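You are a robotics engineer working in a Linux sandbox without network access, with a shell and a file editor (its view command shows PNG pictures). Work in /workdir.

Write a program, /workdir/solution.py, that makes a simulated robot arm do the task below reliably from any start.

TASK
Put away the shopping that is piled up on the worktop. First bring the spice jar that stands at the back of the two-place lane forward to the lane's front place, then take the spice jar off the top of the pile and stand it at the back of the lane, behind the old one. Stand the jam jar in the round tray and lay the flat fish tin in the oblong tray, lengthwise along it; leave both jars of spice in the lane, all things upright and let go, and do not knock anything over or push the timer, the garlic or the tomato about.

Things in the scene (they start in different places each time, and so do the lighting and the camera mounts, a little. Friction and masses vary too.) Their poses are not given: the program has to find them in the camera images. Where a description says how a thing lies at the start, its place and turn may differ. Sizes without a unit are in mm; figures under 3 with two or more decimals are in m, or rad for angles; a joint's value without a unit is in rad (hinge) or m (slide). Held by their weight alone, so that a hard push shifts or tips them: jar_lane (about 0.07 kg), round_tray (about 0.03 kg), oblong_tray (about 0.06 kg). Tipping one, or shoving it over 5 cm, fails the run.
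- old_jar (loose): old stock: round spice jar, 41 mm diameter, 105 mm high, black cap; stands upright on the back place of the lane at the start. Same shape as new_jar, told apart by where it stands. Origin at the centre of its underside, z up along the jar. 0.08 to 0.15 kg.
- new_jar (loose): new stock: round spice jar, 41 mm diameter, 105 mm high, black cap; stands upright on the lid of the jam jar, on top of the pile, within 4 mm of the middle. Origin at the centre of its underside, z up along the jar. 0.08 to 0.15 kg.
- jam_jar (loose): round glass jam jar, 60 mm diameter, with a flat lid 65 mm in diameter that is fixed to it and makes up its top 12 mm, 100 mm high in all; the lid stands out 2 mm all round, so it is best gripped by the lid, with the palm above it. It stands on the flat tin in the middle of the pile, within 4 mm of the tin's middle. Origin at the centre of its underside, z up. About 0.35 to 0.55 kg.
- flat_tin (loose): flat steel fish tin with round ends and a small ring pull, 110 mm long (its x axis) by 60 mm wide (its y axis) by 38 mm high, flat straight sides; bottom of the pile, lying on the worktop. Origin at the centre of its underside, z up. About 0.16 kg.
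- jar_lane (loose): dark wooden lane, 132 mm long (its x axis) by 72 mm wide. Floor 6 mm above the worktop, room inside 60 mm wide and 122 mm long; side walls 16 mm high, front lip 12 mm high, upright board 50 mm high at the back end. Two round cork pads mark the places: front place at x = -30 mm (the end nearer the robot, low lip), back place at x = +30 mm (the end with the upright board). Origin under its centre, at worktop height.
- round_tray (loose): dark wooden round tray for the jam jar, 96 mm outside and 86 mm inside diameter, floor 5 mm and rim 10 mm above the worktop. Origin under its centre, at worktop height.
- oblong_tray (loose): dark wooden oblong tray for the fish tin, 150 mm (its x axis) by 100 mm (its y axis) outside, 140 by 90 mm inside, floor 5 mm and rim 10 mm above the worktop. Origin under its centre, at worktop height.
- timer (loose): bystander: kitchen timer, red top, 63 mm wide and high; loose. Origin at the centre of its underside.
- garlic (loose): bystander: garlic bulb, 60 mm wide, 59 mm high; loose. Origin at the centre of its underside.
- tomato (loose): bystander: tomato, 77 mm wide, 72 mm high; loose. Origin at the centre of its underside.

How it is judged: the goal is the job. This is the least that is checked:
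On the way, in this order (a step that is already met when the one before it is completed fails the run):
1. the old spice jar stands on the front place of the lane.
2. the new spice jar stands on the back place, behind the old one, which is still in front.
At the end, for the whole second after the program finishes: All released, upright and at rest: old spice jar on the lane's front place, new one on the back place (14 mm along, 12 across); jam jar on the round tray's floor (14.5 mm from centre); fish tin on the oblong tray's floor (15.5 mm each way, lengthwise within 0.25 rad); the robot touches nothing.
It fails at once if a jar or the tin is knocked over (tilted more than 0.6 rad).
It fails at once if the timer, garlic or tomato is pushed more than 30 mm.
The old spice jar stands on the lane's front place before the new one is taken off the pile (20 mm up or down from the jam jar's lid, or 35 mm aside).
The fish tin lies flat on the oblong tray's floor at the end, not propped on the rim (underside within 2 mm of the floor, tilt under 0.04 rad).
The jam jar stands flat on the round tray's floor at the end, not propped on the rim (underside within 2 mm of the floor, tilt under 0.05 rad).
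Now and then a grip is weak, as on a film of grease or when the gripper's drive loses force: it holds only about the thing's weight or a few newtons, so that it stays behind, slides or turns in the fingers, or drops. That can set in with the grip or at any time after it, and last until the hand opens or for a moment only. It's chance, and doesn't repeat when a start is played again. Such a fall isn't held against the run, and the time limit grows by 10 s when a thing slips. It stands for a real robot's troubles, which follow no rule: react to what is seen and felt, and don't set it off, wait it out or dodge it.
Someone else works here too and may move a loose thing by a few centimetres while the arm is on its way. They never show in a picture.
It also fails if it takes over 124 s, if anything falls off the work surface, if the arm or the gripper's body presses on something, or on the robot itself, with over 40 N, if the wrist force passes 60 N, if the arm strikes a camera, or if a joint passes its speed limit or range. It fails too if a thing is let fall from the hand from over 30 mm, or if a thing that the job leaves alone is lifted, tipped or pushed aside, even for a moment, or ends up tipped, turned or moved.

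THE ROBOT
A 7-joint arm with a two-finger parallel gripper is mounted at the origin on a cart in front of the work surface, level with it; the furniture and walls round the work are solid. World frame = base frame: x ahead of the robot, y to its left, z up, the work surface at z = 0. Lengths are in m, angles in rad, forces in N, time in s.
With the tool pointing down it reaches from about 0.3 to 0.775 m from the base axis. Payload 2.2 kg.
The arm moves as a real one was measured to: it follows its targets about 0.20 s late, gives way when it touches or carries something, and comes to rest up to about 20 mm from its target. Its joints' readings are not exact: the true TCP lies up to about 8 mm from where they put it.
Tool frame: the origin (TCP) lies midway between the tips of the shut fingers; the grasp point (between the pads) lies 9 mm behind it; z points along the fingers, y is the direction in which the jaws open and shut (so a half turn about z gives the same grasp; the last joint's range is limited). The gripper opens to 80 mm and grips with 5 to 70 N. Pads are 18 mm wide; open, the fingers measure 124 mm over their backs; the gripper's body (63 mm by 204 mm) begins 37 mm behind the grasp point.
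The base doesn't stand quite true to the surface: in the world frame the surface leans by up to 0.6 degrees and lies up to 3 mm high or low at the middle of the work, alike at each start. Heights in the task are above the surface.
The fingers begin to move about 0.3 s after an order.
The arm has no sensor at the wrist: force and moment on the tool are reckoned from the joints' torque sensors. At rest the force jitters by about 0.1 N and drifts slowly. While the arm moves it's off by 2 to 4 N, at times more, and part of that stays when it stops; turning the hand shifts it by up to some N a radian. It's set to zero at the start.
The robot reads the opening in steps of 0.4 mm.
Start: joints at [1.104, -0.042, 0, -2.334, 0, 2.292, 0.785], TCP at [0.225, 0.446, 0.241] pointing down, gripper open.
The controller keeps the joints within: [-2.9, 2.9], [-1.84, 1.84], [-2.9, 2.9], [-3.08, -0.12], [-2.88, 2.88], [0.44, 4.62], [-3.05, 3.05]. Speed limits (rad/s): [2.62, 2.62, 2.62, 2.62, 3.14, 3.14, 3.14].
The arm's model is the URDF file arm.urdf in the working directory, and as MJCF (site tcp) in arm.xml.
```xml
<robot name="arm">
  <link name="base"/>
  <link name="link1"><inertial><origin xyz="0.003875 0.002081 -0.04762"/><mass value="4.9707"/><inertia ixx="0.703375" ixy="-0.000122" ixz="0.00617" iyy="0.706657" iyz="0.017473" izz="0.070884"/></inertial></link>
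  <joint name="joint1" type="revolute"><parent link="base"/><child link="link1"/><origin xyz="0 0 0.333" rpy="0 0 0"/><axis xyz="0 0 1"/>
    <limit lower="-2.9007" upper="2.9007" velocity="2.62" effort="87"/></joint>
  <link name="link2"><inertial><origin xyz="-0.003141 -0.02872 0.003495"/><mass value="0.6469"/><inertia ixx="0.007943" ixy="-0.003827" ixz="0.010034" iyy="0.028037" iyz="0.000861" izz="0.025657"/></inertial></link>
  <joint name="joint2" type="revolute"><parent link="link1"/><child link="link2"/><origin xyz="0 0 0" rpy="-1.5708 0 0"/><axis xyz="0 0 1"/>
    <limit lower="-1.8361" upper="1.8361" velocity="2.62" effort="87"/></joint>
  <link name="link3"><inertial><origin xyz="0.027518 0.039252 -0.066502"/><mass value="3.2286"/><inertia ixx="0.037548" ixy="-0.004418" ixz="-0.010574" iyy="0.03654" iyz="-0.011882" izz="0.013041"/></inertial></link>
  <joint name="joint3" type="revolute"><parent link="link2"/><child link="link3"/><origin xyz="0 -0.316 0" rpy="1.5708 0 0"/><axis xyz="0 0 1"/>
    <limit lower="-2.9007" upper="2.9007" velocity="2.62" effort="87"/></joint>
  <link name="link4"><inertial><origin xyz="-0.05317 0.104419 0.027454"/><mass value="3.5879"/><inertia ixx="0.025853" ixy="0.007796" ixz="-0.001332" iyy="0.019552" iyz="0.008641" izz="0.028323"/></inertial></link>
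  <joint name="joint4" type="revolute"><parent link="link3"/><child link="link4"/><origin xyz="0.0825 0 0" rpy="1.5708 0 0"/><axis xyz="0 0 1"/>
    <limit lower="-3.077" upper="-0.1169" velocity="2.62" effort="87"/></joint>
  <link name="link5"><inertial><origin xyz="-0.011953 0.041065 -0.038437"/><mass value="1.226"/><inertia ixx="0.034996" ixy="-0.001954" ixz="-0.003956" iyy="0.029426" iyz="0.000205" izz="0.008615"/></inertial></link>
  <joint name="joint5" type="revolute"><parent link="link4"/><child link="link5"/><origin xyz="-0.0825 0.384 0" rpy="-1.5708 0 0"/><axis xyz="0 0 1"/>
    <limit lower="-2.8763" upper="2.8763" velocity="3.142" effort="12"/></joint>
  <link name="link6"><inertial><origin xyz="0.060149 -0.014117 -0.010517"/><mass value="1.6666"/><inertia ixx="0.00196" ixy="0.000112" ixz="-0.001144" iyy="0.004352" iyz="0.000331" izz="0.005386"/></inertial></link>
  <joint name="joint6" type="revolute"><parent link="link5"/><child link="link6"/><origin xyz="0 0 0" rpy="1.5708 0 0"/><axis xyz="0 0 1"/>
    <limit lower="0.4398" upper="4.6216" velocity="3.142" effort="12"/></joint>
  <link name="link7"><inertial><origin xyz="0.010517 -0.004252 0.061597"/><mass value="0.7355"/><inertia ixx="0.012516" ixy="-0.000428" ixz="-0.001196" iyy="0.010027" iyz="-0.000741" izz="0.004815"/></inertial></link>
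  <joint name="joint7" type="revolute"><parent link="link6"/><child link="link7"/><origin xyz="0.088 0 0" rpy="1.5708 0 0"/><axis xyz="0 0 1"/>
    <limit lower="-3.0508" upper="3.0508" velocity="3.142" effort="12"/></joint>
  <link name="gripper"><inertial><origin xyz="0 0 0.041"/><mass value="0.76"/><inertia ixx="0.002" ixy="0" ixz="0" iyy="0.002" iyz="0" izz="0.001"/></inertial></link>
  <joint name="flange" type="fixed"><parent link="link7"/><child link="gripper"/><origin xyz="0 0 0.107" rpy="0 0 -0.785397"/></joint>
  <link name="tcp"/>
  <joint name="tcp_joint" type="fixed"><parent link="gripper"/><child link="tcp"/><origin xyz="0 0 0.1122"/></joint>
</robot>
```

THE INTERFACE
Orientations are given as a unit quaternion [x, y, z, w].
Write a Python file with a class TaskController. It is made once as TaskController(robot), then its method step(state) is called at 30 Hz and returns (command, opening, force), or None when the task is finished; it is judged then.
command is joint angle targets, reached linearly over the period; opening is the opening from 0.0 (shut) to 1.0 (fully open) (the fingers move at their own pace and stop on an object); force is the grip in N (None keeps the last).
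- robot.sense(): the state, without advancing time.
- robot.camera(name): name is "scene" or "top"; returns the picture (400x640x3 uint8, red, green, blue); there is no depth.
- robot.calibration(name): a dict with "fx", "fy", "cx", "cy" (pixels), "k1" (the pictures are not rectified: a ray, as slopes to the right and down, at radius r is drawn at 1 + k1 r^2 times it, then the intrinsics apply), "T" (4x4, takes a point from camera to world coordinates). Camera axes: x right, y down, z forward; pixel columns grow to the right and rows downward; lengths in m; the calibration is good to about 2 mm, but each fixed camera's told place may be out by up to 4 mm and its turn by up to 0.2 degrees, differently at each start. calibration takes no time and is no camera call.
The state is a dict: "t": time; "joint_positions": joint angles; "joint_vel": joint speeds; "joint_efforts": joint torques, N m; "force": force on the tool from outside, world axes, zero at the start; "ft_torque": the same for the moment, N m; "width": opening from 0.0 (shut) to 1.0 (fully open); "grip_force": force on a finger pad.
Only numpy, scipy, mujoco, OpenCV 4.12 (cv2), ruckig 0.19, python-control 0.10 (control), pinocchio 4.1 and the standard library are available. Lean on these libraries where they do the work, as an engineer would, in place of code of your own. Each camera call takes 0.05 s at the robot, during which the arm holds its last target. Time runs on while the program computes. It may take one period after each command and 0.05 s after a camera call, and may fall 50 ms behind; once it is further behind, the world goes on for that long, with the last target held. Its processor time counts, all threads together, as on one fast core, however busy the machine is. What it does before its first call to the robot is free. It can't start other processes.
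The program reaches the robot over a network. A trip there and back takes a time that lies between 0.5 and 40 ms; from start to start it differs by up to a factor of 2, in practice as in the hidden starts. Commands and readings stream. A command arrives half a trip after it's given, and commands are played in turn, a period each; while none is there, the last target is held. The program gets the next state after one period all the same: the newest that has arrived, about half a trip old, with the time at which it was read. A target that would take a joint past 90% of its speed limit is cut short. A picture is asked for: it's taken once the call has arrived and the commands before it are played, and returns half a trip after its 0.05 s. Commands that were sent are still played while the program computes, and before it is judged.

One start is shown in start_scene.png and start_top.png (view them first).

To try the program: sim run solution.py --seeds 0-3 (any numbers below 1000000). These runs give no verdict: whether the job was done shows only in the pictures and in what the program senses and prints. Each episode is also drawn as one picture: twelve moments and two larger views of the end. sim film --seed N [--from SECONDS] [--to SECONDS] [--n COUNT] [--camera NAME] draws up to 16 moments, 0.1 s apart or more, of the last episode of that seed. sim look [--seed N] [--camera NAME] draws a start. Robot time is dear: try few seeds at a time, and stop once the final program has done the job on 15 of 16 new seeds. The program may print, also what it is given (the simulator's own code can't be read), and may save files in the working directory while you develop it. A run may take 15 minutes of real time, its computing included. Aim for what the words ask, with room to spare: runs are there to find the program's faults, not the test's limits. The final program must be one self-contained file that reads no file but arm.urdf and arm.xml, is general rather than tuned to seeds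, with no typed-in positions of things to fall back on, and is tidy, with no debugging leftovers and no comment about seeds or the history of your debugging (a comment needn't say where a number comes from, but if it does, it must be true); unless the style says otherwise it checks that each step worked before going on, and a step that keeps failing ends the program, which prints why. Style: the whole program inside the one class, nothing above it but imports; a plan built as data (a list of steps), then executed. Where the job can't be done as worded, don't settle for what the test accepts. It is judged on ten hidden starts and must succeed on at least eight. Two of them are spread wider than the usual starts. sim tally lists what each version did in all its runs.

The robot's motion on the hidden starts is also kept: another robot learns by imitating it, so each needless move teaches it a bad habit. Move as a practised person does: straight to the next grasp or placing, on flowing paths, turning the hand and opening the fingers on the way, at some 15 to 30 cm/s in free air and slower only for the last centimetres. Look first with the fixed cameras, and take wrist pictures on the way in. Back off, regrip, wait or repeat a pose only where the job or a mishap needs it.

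View /workdir/start_scene.png

View /workdir/start_top.png

```bash
cd /workdir; ls -la; cat arm.xml; sim --help; nproc
```

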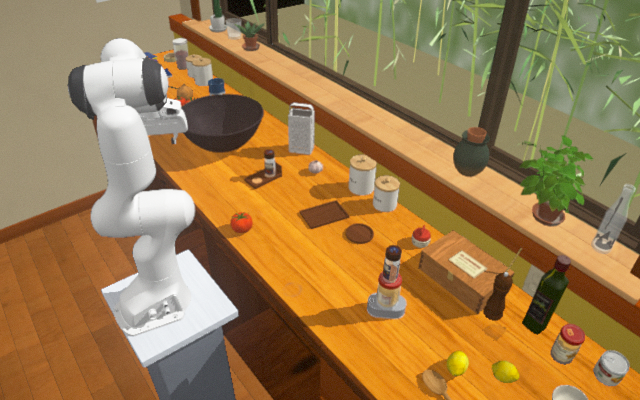

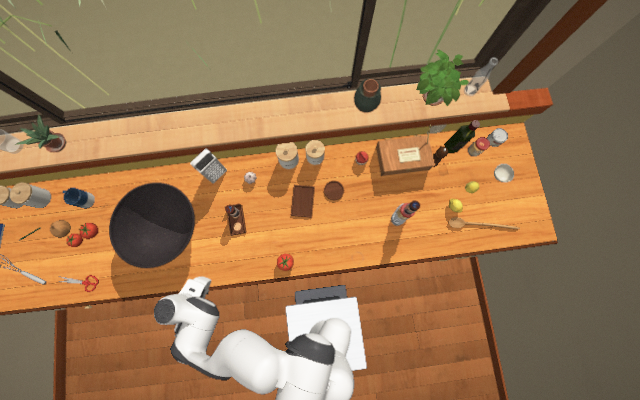

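```text
total 840
drwxr-xr-x  3 agent agent   4096 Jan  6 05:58 .
drwxr-xr-x 23 root  root    4096 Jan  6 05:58 ..
-rw-r--r--  1 agent agent   3568 Jan  1  1970 arm.urdf
-rw-r--r--  1 agent agent   2539 Jan  1  1970 arm.xml
drwxr-xr-x  2 agent agent   4096 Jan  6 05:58 pics
-rw-r--r--  1 agent agent 451891 Jan  1  1970 start_scene.png
-rw-r--r--  1 agent agent 383864 Jan  1  1970 start_top.png
<mujoco model="arm">
  <compiler angle="radian" eulerseq="XYZ"/>
  <worldbody>
    <body name="link1" pos="0 0 0.333" euler="0 0 0">
      <joint name="joint1" axis="0 0 1" range="-2.9007 2.9007" armature="0.159"/>
      <inertial pos="0.003875 0.002081 -0.04762" mass="4.9707" fullinertia="0.703375 0.706657 0.070884 -0.000122 0.00617 0.017473"/>
      <body name="link2" pos="0 0 0" euler="-1.5708 0 0">
        <joint name="joint2" axis="0 0 1" range="-1.8361 1.8361" armature="0.119"/>
        <inertial pos="-0.003141 -0.02872 0.003495" mass="0.6469" fullinertia="0.007943 0.028037 0.025657 -0.003827 0.010034 0.000861"/>
        <body name="link3" pos="0 -0.316 0" euler="1.5708 0 0">
          <joint name="joint3" axis="0 0 1" range="-2.9007 2.9007" armature="0.101"/>
          <inertial pos="0.027518 0.039252 -0.066502" mass="3.2286" fullinertia="0.037548 0.03654 0.013041 -0.004418 -0.010574 -0.011882"/>
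          <body name="link4" pos="0.0825 0 0" euler="1.5708 0 0">
            <joint name="joint4" axis="0 0 1" range="-3.077 -0.1169" armature="0.0946"/>
            <inertial pos="-0.05317 0.104419 0.027454" mass="3.5879" fullinertia="0.025853 0.019552 0.028323 0.007796 -0.001332 0.008641"/>
            <body name="link5" pos="-0.0825 0.384 0" euler="-1.5708 0 0">
              <joint name="joint5" axis="0 0 1" range="-2.8763 2.8763" armature="0.0529"/>
              <inertial pos="-0.011953 0.041065 -0.038437" mass="1.226" fullinertia="0.034996 0.029426 0.008615 -0.001954 -0.003956 0.000205"/>
              <body name="link6" pos="0 0 0" euler="1.5708 0 0">
                <joint name="joint6" axis="0 0 1" range="0.4398 4.6216" armature="0.0323"/>
                <inertial pos="0.060149 -0.014117 -0.010517" mass="1.6666" fullinertia="0.00196 0.004352 0.005386 0.000112 -0.001144 0.000331"/>
                <body name="link7" pos="0.088 0 0" euler="1.5708 0 0">
                  <joint name="joint7" axis="0 0 1" range="-3.0508 3.0508" armature="0.027"/>
                  <inertial pos="0.010517 -0.004252 0.061597" mass="0.7355" fullinertia="0.012516 0.010027 0.004815 -0.000428 -0.001196 -0.000741"/>
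                  <body name="gripper" pos="0 0 0.107" euler="0 0 -0.785397">
                    <inertial pos="0 0 0.041" mass="0.76" diaginertia="0.002 0.002 0.001"/>
                    <site name="tcp" pos="0 0 0.1122"/>
                  </body>
                </body>
              </body>
            </body>
          </body>
        </body>
      </body>
    </body>
  </worldbody>
</mujoco>usage: sim [-h] {run,look,film,tally} ...

positional arguments:
  {run,look,film,tally}

options:
  -h, --help            show this help message and exit
4
```

```bash
cd /workdir; for c in run look film tally; do sim $c --help; done; ls pics; python -V; python -c "import mujoco;print(mujoco.__version__)"; pip list 2>/dev/null
```

```text
usage: sim run [-h] [--seeds SEEDS] [--film] program

positional arguments:
  program

options:
  -h, --help     show this help message and exit
  --seeds SEEDS
  --film
usage: sim look [-h] [--seed SEED] [--camera CAMERA]

options:
  -h, --help       show this help message and exit
  --seed SEED
  --camera CAMERA
usage: sim film [-h] [--seed SEED] [--from START] [--to STOP] [--n N]
                [--camera CAMERA]

options:
  -h, --help       show this help message and exit
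  --seed SEED
  --from START
  --to STOP
  --n N
  --camera CAMERA
usage: sim tally [-h] [program]

positional arguments:
  program

options:
  -h, --help  show this help message and exit
Python 3.13.15
3.10.0
```

```bash
cd /workdir; mkdir -p dev data; cat > dev/cap.py <<'E'
import numpy as np, pickle, time, os
class TaskController:
    def __init__(self, robot):
        self.r=robot
    def step(self, s):
        d={'s':s}
        for n in ('scene','top'):
            d[n]=[self.r.camera(n) for _ in range(2)]
            d['c'+n]=self.r.calibration(n)
        print(d['cscene'],d['ctop'],s, self.r.sense()['t'], os.getcwd())
        k=len([f for f in os.listdir('data') if f.startswith('cap')])
        pickle.dump(d,open('data/cap%d.pkl'%k,'wb'))
        return None
E
time sim run dev/cap.py --seeds 0-1; ls data pics; sim look --seed 2; sim tally
```

```text
seed 0: ran (1.57 s)
  peaks (forces smoothed over 0.04 s; joint_speed as a share of its limit): {'wrist_N': 0.03, 'joint_speed': 0.0}
  printed:
    {'fx': 492.38399055815995, 'fy': 492.38399055815995, 'cx': 323.7732140281013, 'cy': 200.8302696678086, 'k1': -0.11370509145957694, 'T': array([[ 0.7635176 , -0.41429864,  0.49537613, -0.24843622],
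           [-0.64532099, -0.46033697,  0.60963161, -1.01621943],
           [-0.0245296 , -0.78514108, -0.61883099,  1.09431929],
           [ 0.        ,  0.        ,  0.        ,  1.        ]])} {'fx': 318.82583087184526, 'fy': 318.82583087184526, 'cx': 318.22734932976505, 'cy': 200.6963209290351, 'k1': -0.033092797827440644, 'T': array([[ 0.0040063 , -0.98144617,  0.191696  ,  0.30905703],
           [-0.99997234, -0.00513327, -0.00538269, -0.00234968],
           [ 0.00626685, -0.19166913, -0.98143959,  1.44791539],
           [ 0.        ,  0.        ,  0.        ,  1.        ]])} {'t': 0.0, 'joint_positions': array([ 1.10389538e+00, -3.87718422e-02,  1.09136862e-04, -2.33822318e+00,
           -3.52259989e-07,  2.29208475e+00,  7.85408983e-01]), 'joint_vel': array([-2.59259470e-03, -8.63809543e-04, -2.26967174e-03, -7.39890327e-06,
            1.16611041e-03,  3.60763017e-03,  2.19374564e-04]), 'joint_efforts': array([ -0.04703781, -27.50101815,  -0.04343306,  21.63001779,
             0.4656343 ,   2.54032815,   0.0455987 ]), 'force': array([0., 0., 0.]), 'ft_torque': array([-0.00274113, -0.00177306, -0.00412309]), 'grip_force': 0.0, 'width': 0.9977142857142857} 0.2583 /workdir
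seed 1: ran (1.59 s)
  peaks (forces smoothed over 0.04 s; joint_speed as a share of its limit): {'wrist_N': 0.03, 'joint_speed': 0.0}
  printed:
    {'fx': 492.38399055815995, 'fy': 492.38399055815995, 'cx': 323.7732140281013, 'cy': 200.8302696678086, 'k1': -0.11370509145957694, 'T': array([[ 0.76944994, -0.39449022,  0.50231888, -0.23311957],
           [-0.63870416, -0.47284596,  0.60702033, -0.99840173],
           [-0.00194413, -0.78790492, -0.61579385,  1.09880044],
           [ 0.        ,  0.        ,  0.        ,  1.        ]])} {'fx': 318.82583087184526, 'fy': 318.82583087184526, 'cx': 318.22734932976505, 'cy': 200.6963209290351, 'k1': -0.033092797827440644, 'T': array([[-0.01910178, -0.98553651,  0.16838323,  0.31129997],
           [-0.99978434,  0.01745568, -0.01125084, -0.01380607],
           [ 0.00814887, -0.16856183, -0.9856574 ,  1.44505738],
           [ 0.        ,  0.        ,  0.        ,  1.        ]])} {'t': 0.0, 'joint_positions': array([ 1.10390114e+00, -3.87665644e-02,  1.01105429e-04, -2.33822891e+00,
            1.27458597e-06,  2.29209998e+00,  7.85397600e-01]), 'joint_vel': array([-0.00220942,  0.00010932,  0.0027296 ,  0.00225945,  0.00149503,
            0.00161865,  0.00097009]), 'joint_efforts': array([ -0.04282064, -27.46963843,  -0.02834769,  21.66737185,
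             0.49358696,   2.55238017,   0.04510737]), 'force': array([0., 0., 0.]), 'ft_torque': array([ 0.00406871, -0.00930901,  0.00275417]), 'grip_force': 0.0, 'width': 0.9977142857142857} 0.2833 /workdir
2 run
data:
cap0.pkl
cap1.pkl

pics:
picture: /workdir/pics/look_1.png
version 1, dev/cap.py: 2 runs, on seeds 0-1; peak wrist force 0 N, highest fall 0 mm, largest shift of a thing to be left alone 0 mm
The program as it stands hasn't run.

real	0m16.118s
user	0m0.037s
sys	0m0.026s
```

```bash
cd /workdir; sed -i '/print(/d' dev/cap.py; sim run dev/cap.py --seeds 2-15 | grep seed; ls data; cat > dev/v.py <<'E'
import pickle,cv2,numpy as np,sys
def proj(c,P):
    T=c['T'];p=(np.atleast_2d(P)-T[:3,3])@T[:3,:3];s=p[:,:2]/p[:,2:];s=s*(1+c['k1']*(s**2).sum(1,keepdims=True))
    return s*[c['fx'],c['fy']]+[c['cx'],c['cy']]
if __name__=='__main__':
  for g in range(4):
    rows=[]
    for k in range(4*g,4*g+4):
        d=pickle.load(open(f'data/cap{k}.pkl','rb'))
        a=d['top'][0][120:300,170:490];b=d['scene'][0][110:380,190:490]
        rows.append(np.hstack([cv2.resize(a,None,fx=2.5,fy=2.5,interpolation=cv2.INTER_CUBIC),cv2.resize(b,(500,450),interpolation=cv2.INTER_CUBIC)]))
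    cv2.imwrite(f'data/ov{g}.png',np.vstack(rows)[...,::-1])
E
python dev/v.py
```

View /workdir/data/ov0.png

View /workdir/data/ov1.png

```text
seed 2: ran (1.56 s)
seed 3: ran (1.57 s)
seed 4: ran (1.6 s)
seed 5: ran (1.57 s)
seed 6: ran (1.58 s)
seed 7: ran (1.61 s)
seed 8: ran (1.59 s)
seed 9: ran (1.56 s)
seed 10: ran (1.56 s)
seed 11: ran (1.56 s)
seed 12: ran (1.57 s)
seed 13: ran (1.6 s)
seed 14: ran (1.57 s)
seed 15: ran (1.56 s)
cap0.pkl
cap1.pkl
cap10.pkl
cap11.pkl
cap12.pkl
cap13.pkl
cap14.pkl
cap15.pkl
cap2.pkl
cap3.pkl
cap4.pkl
cap5.pkl
cap6.pkl
cap7.pkl
cap8.pkl
cap9.pkl
```

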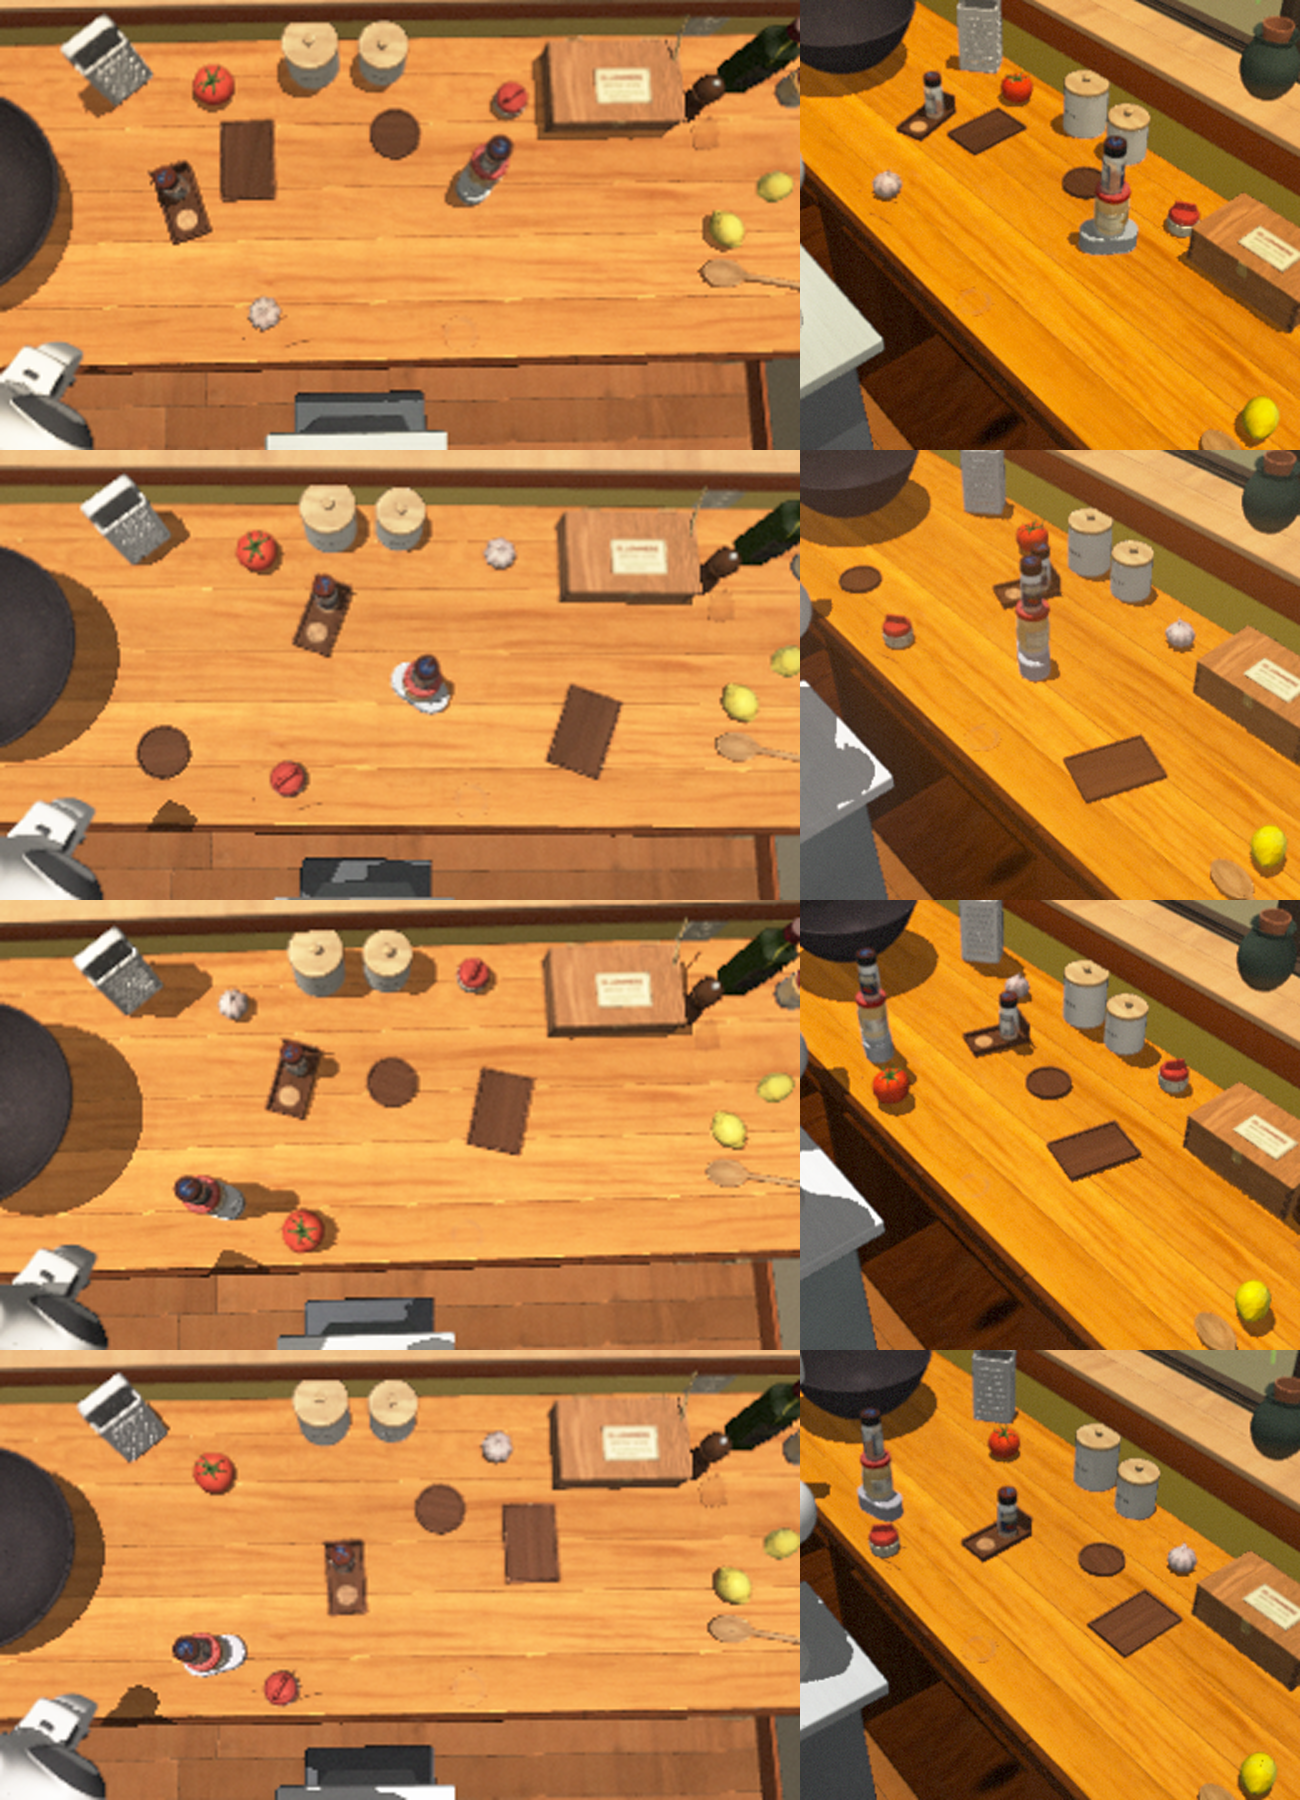

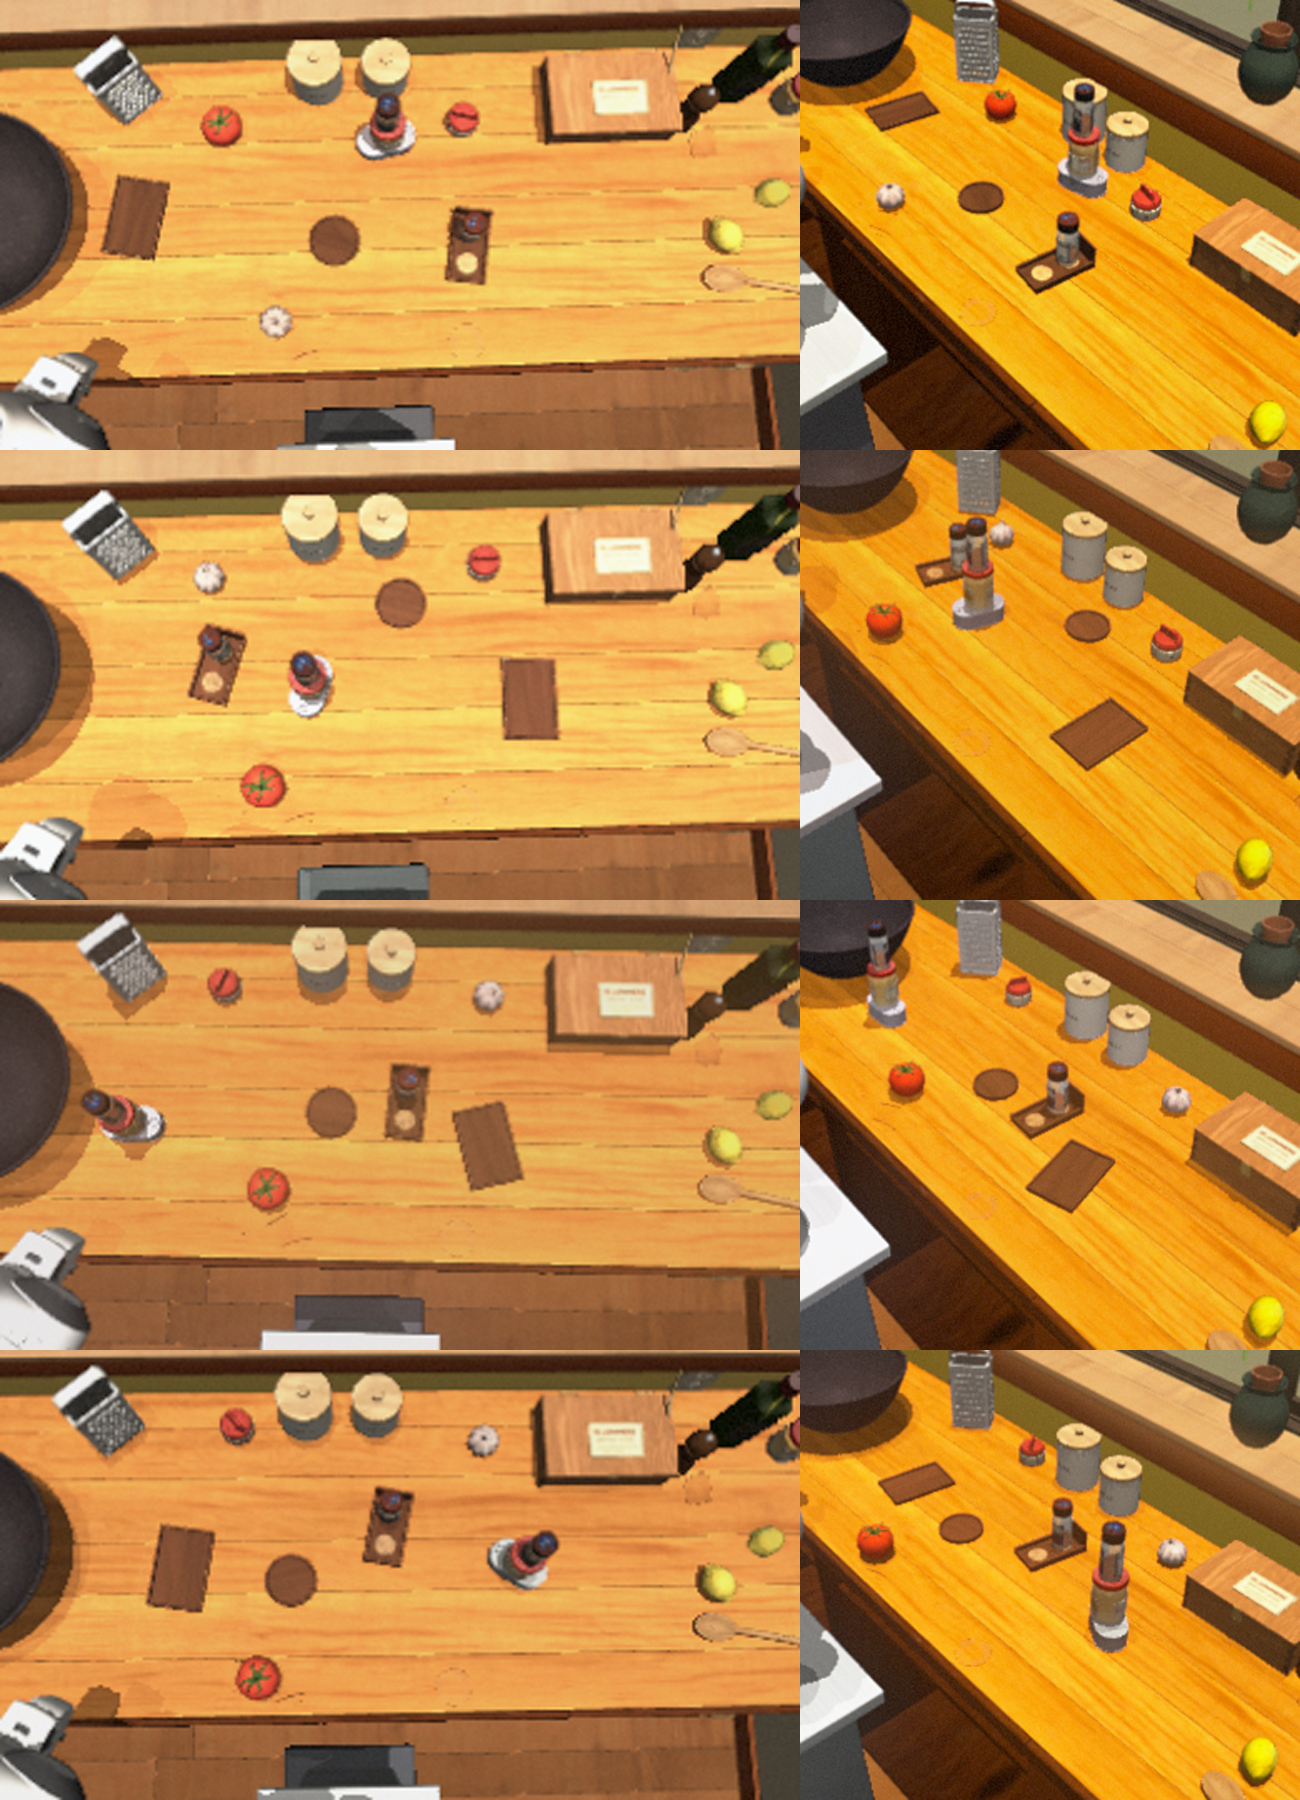

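View /workdir/data/ov2.png

View /workdir/data/ov3.png

```bash
cd /workdir; cat > dev/z.py <<'E'
import pickle,cv2,numpy as np
d=pickle.load(open('data/cap0.pkl','rb'));e=pickle.load(open('data/cap4.pkl','rb'))
print([ (d[n][0].astype(float)-d[n][1]).std() for n in('top','scene')])
def Z(im,x,y):return cv2.resize(im[y-40:y+40,x-30:x+30],None,fx=7,fy=7,interpolation=cv2.INTER_NEAREST)
r1=np.hstack([Z(d['top'][0],243,200),Z(d['top'][0],365,188),Z(d['scene'][0],268,175),Z(d['scene'][0],377,226)])
r2=np.hstack([Z(e['top'][0],358,218),Z(e['top'][0],325,172),Z(e['scene'][0],344,262),Z(e['scene'][0],360,193)])
cv2.imwrite('data/z.png',np.vstack([r1,r2])[...,::-1])
E
python dev/z.py
```

View /workdir/data/z.png

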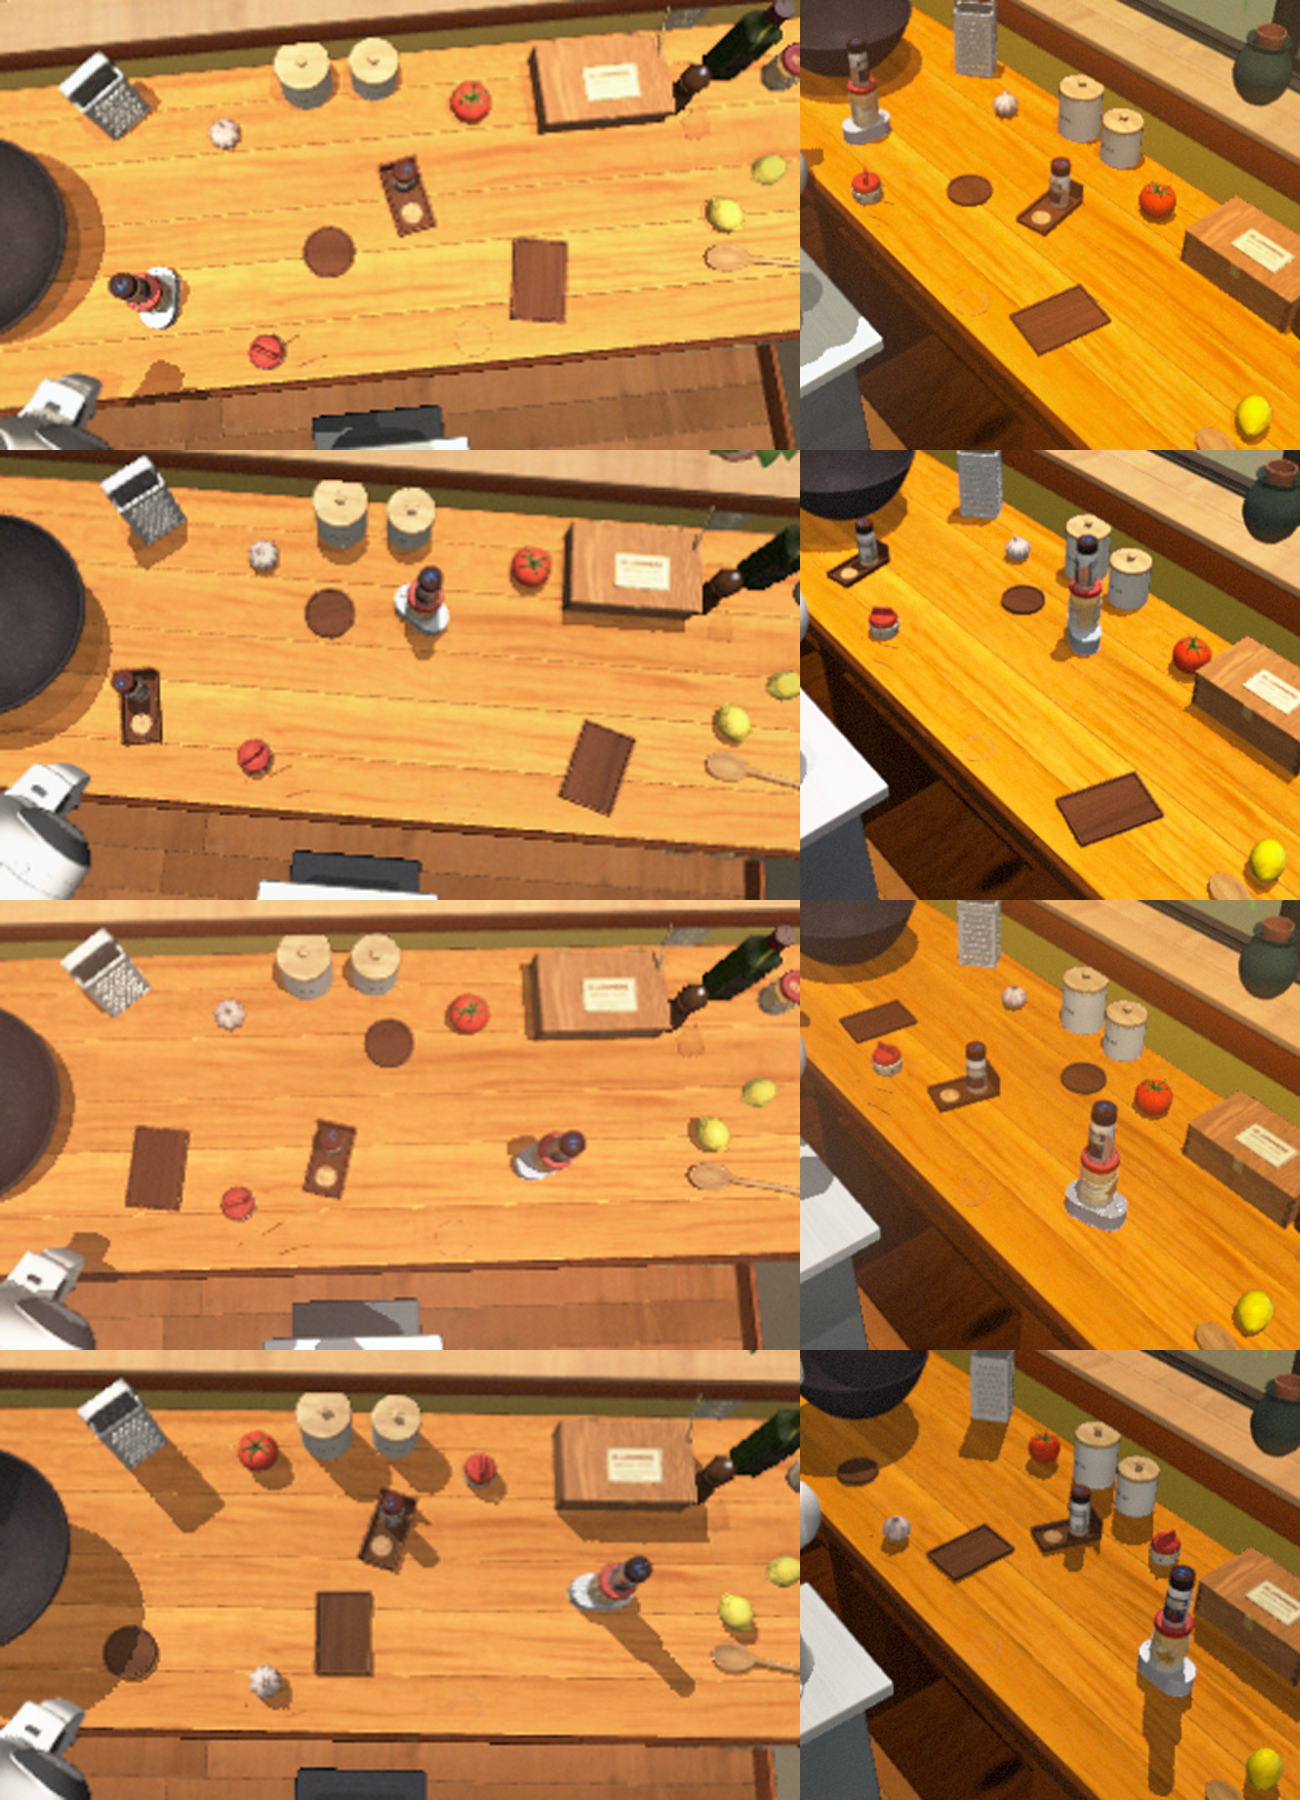

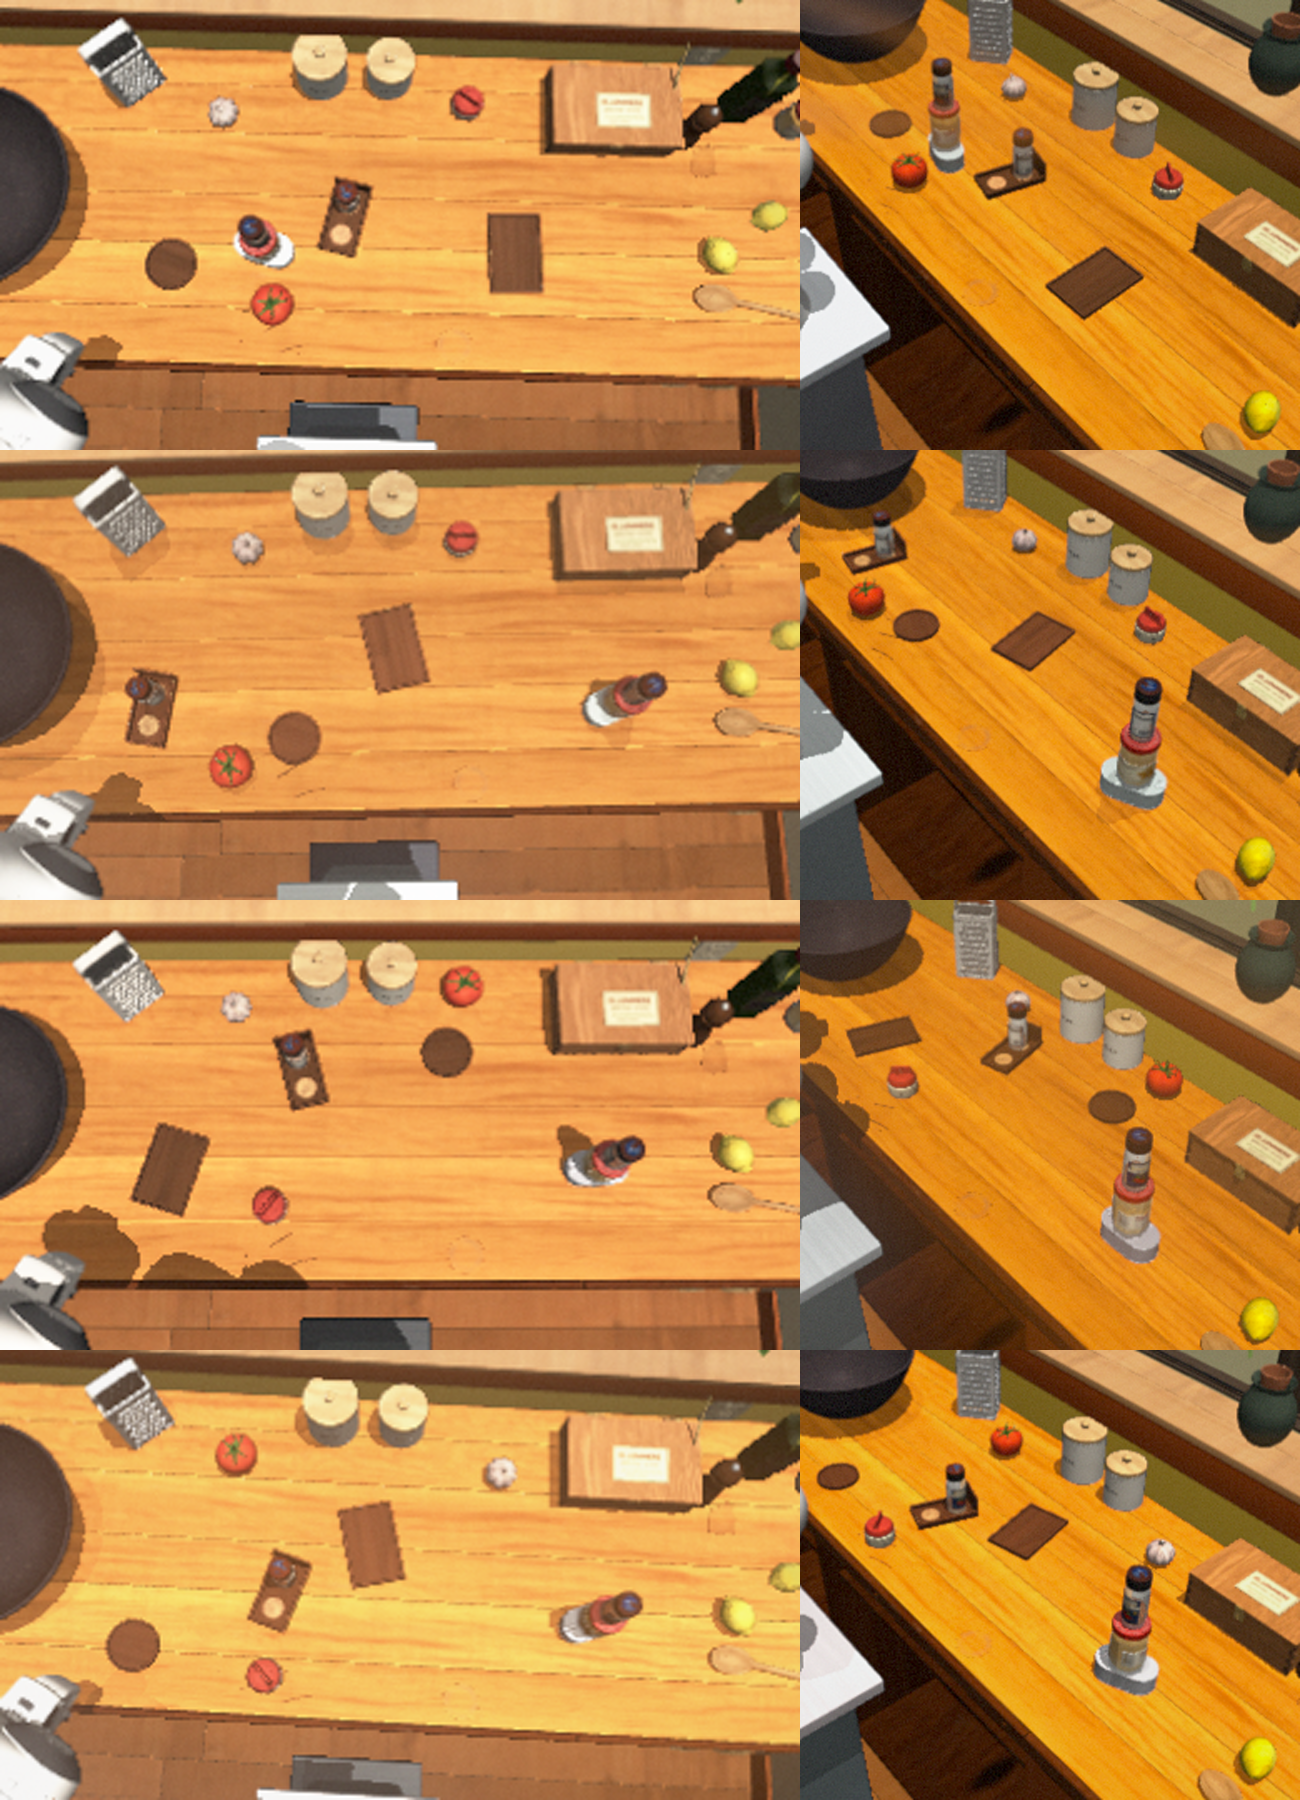

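```text
[np.float64(2.0564006045971333), np.float64(4.370849162795522)]
```

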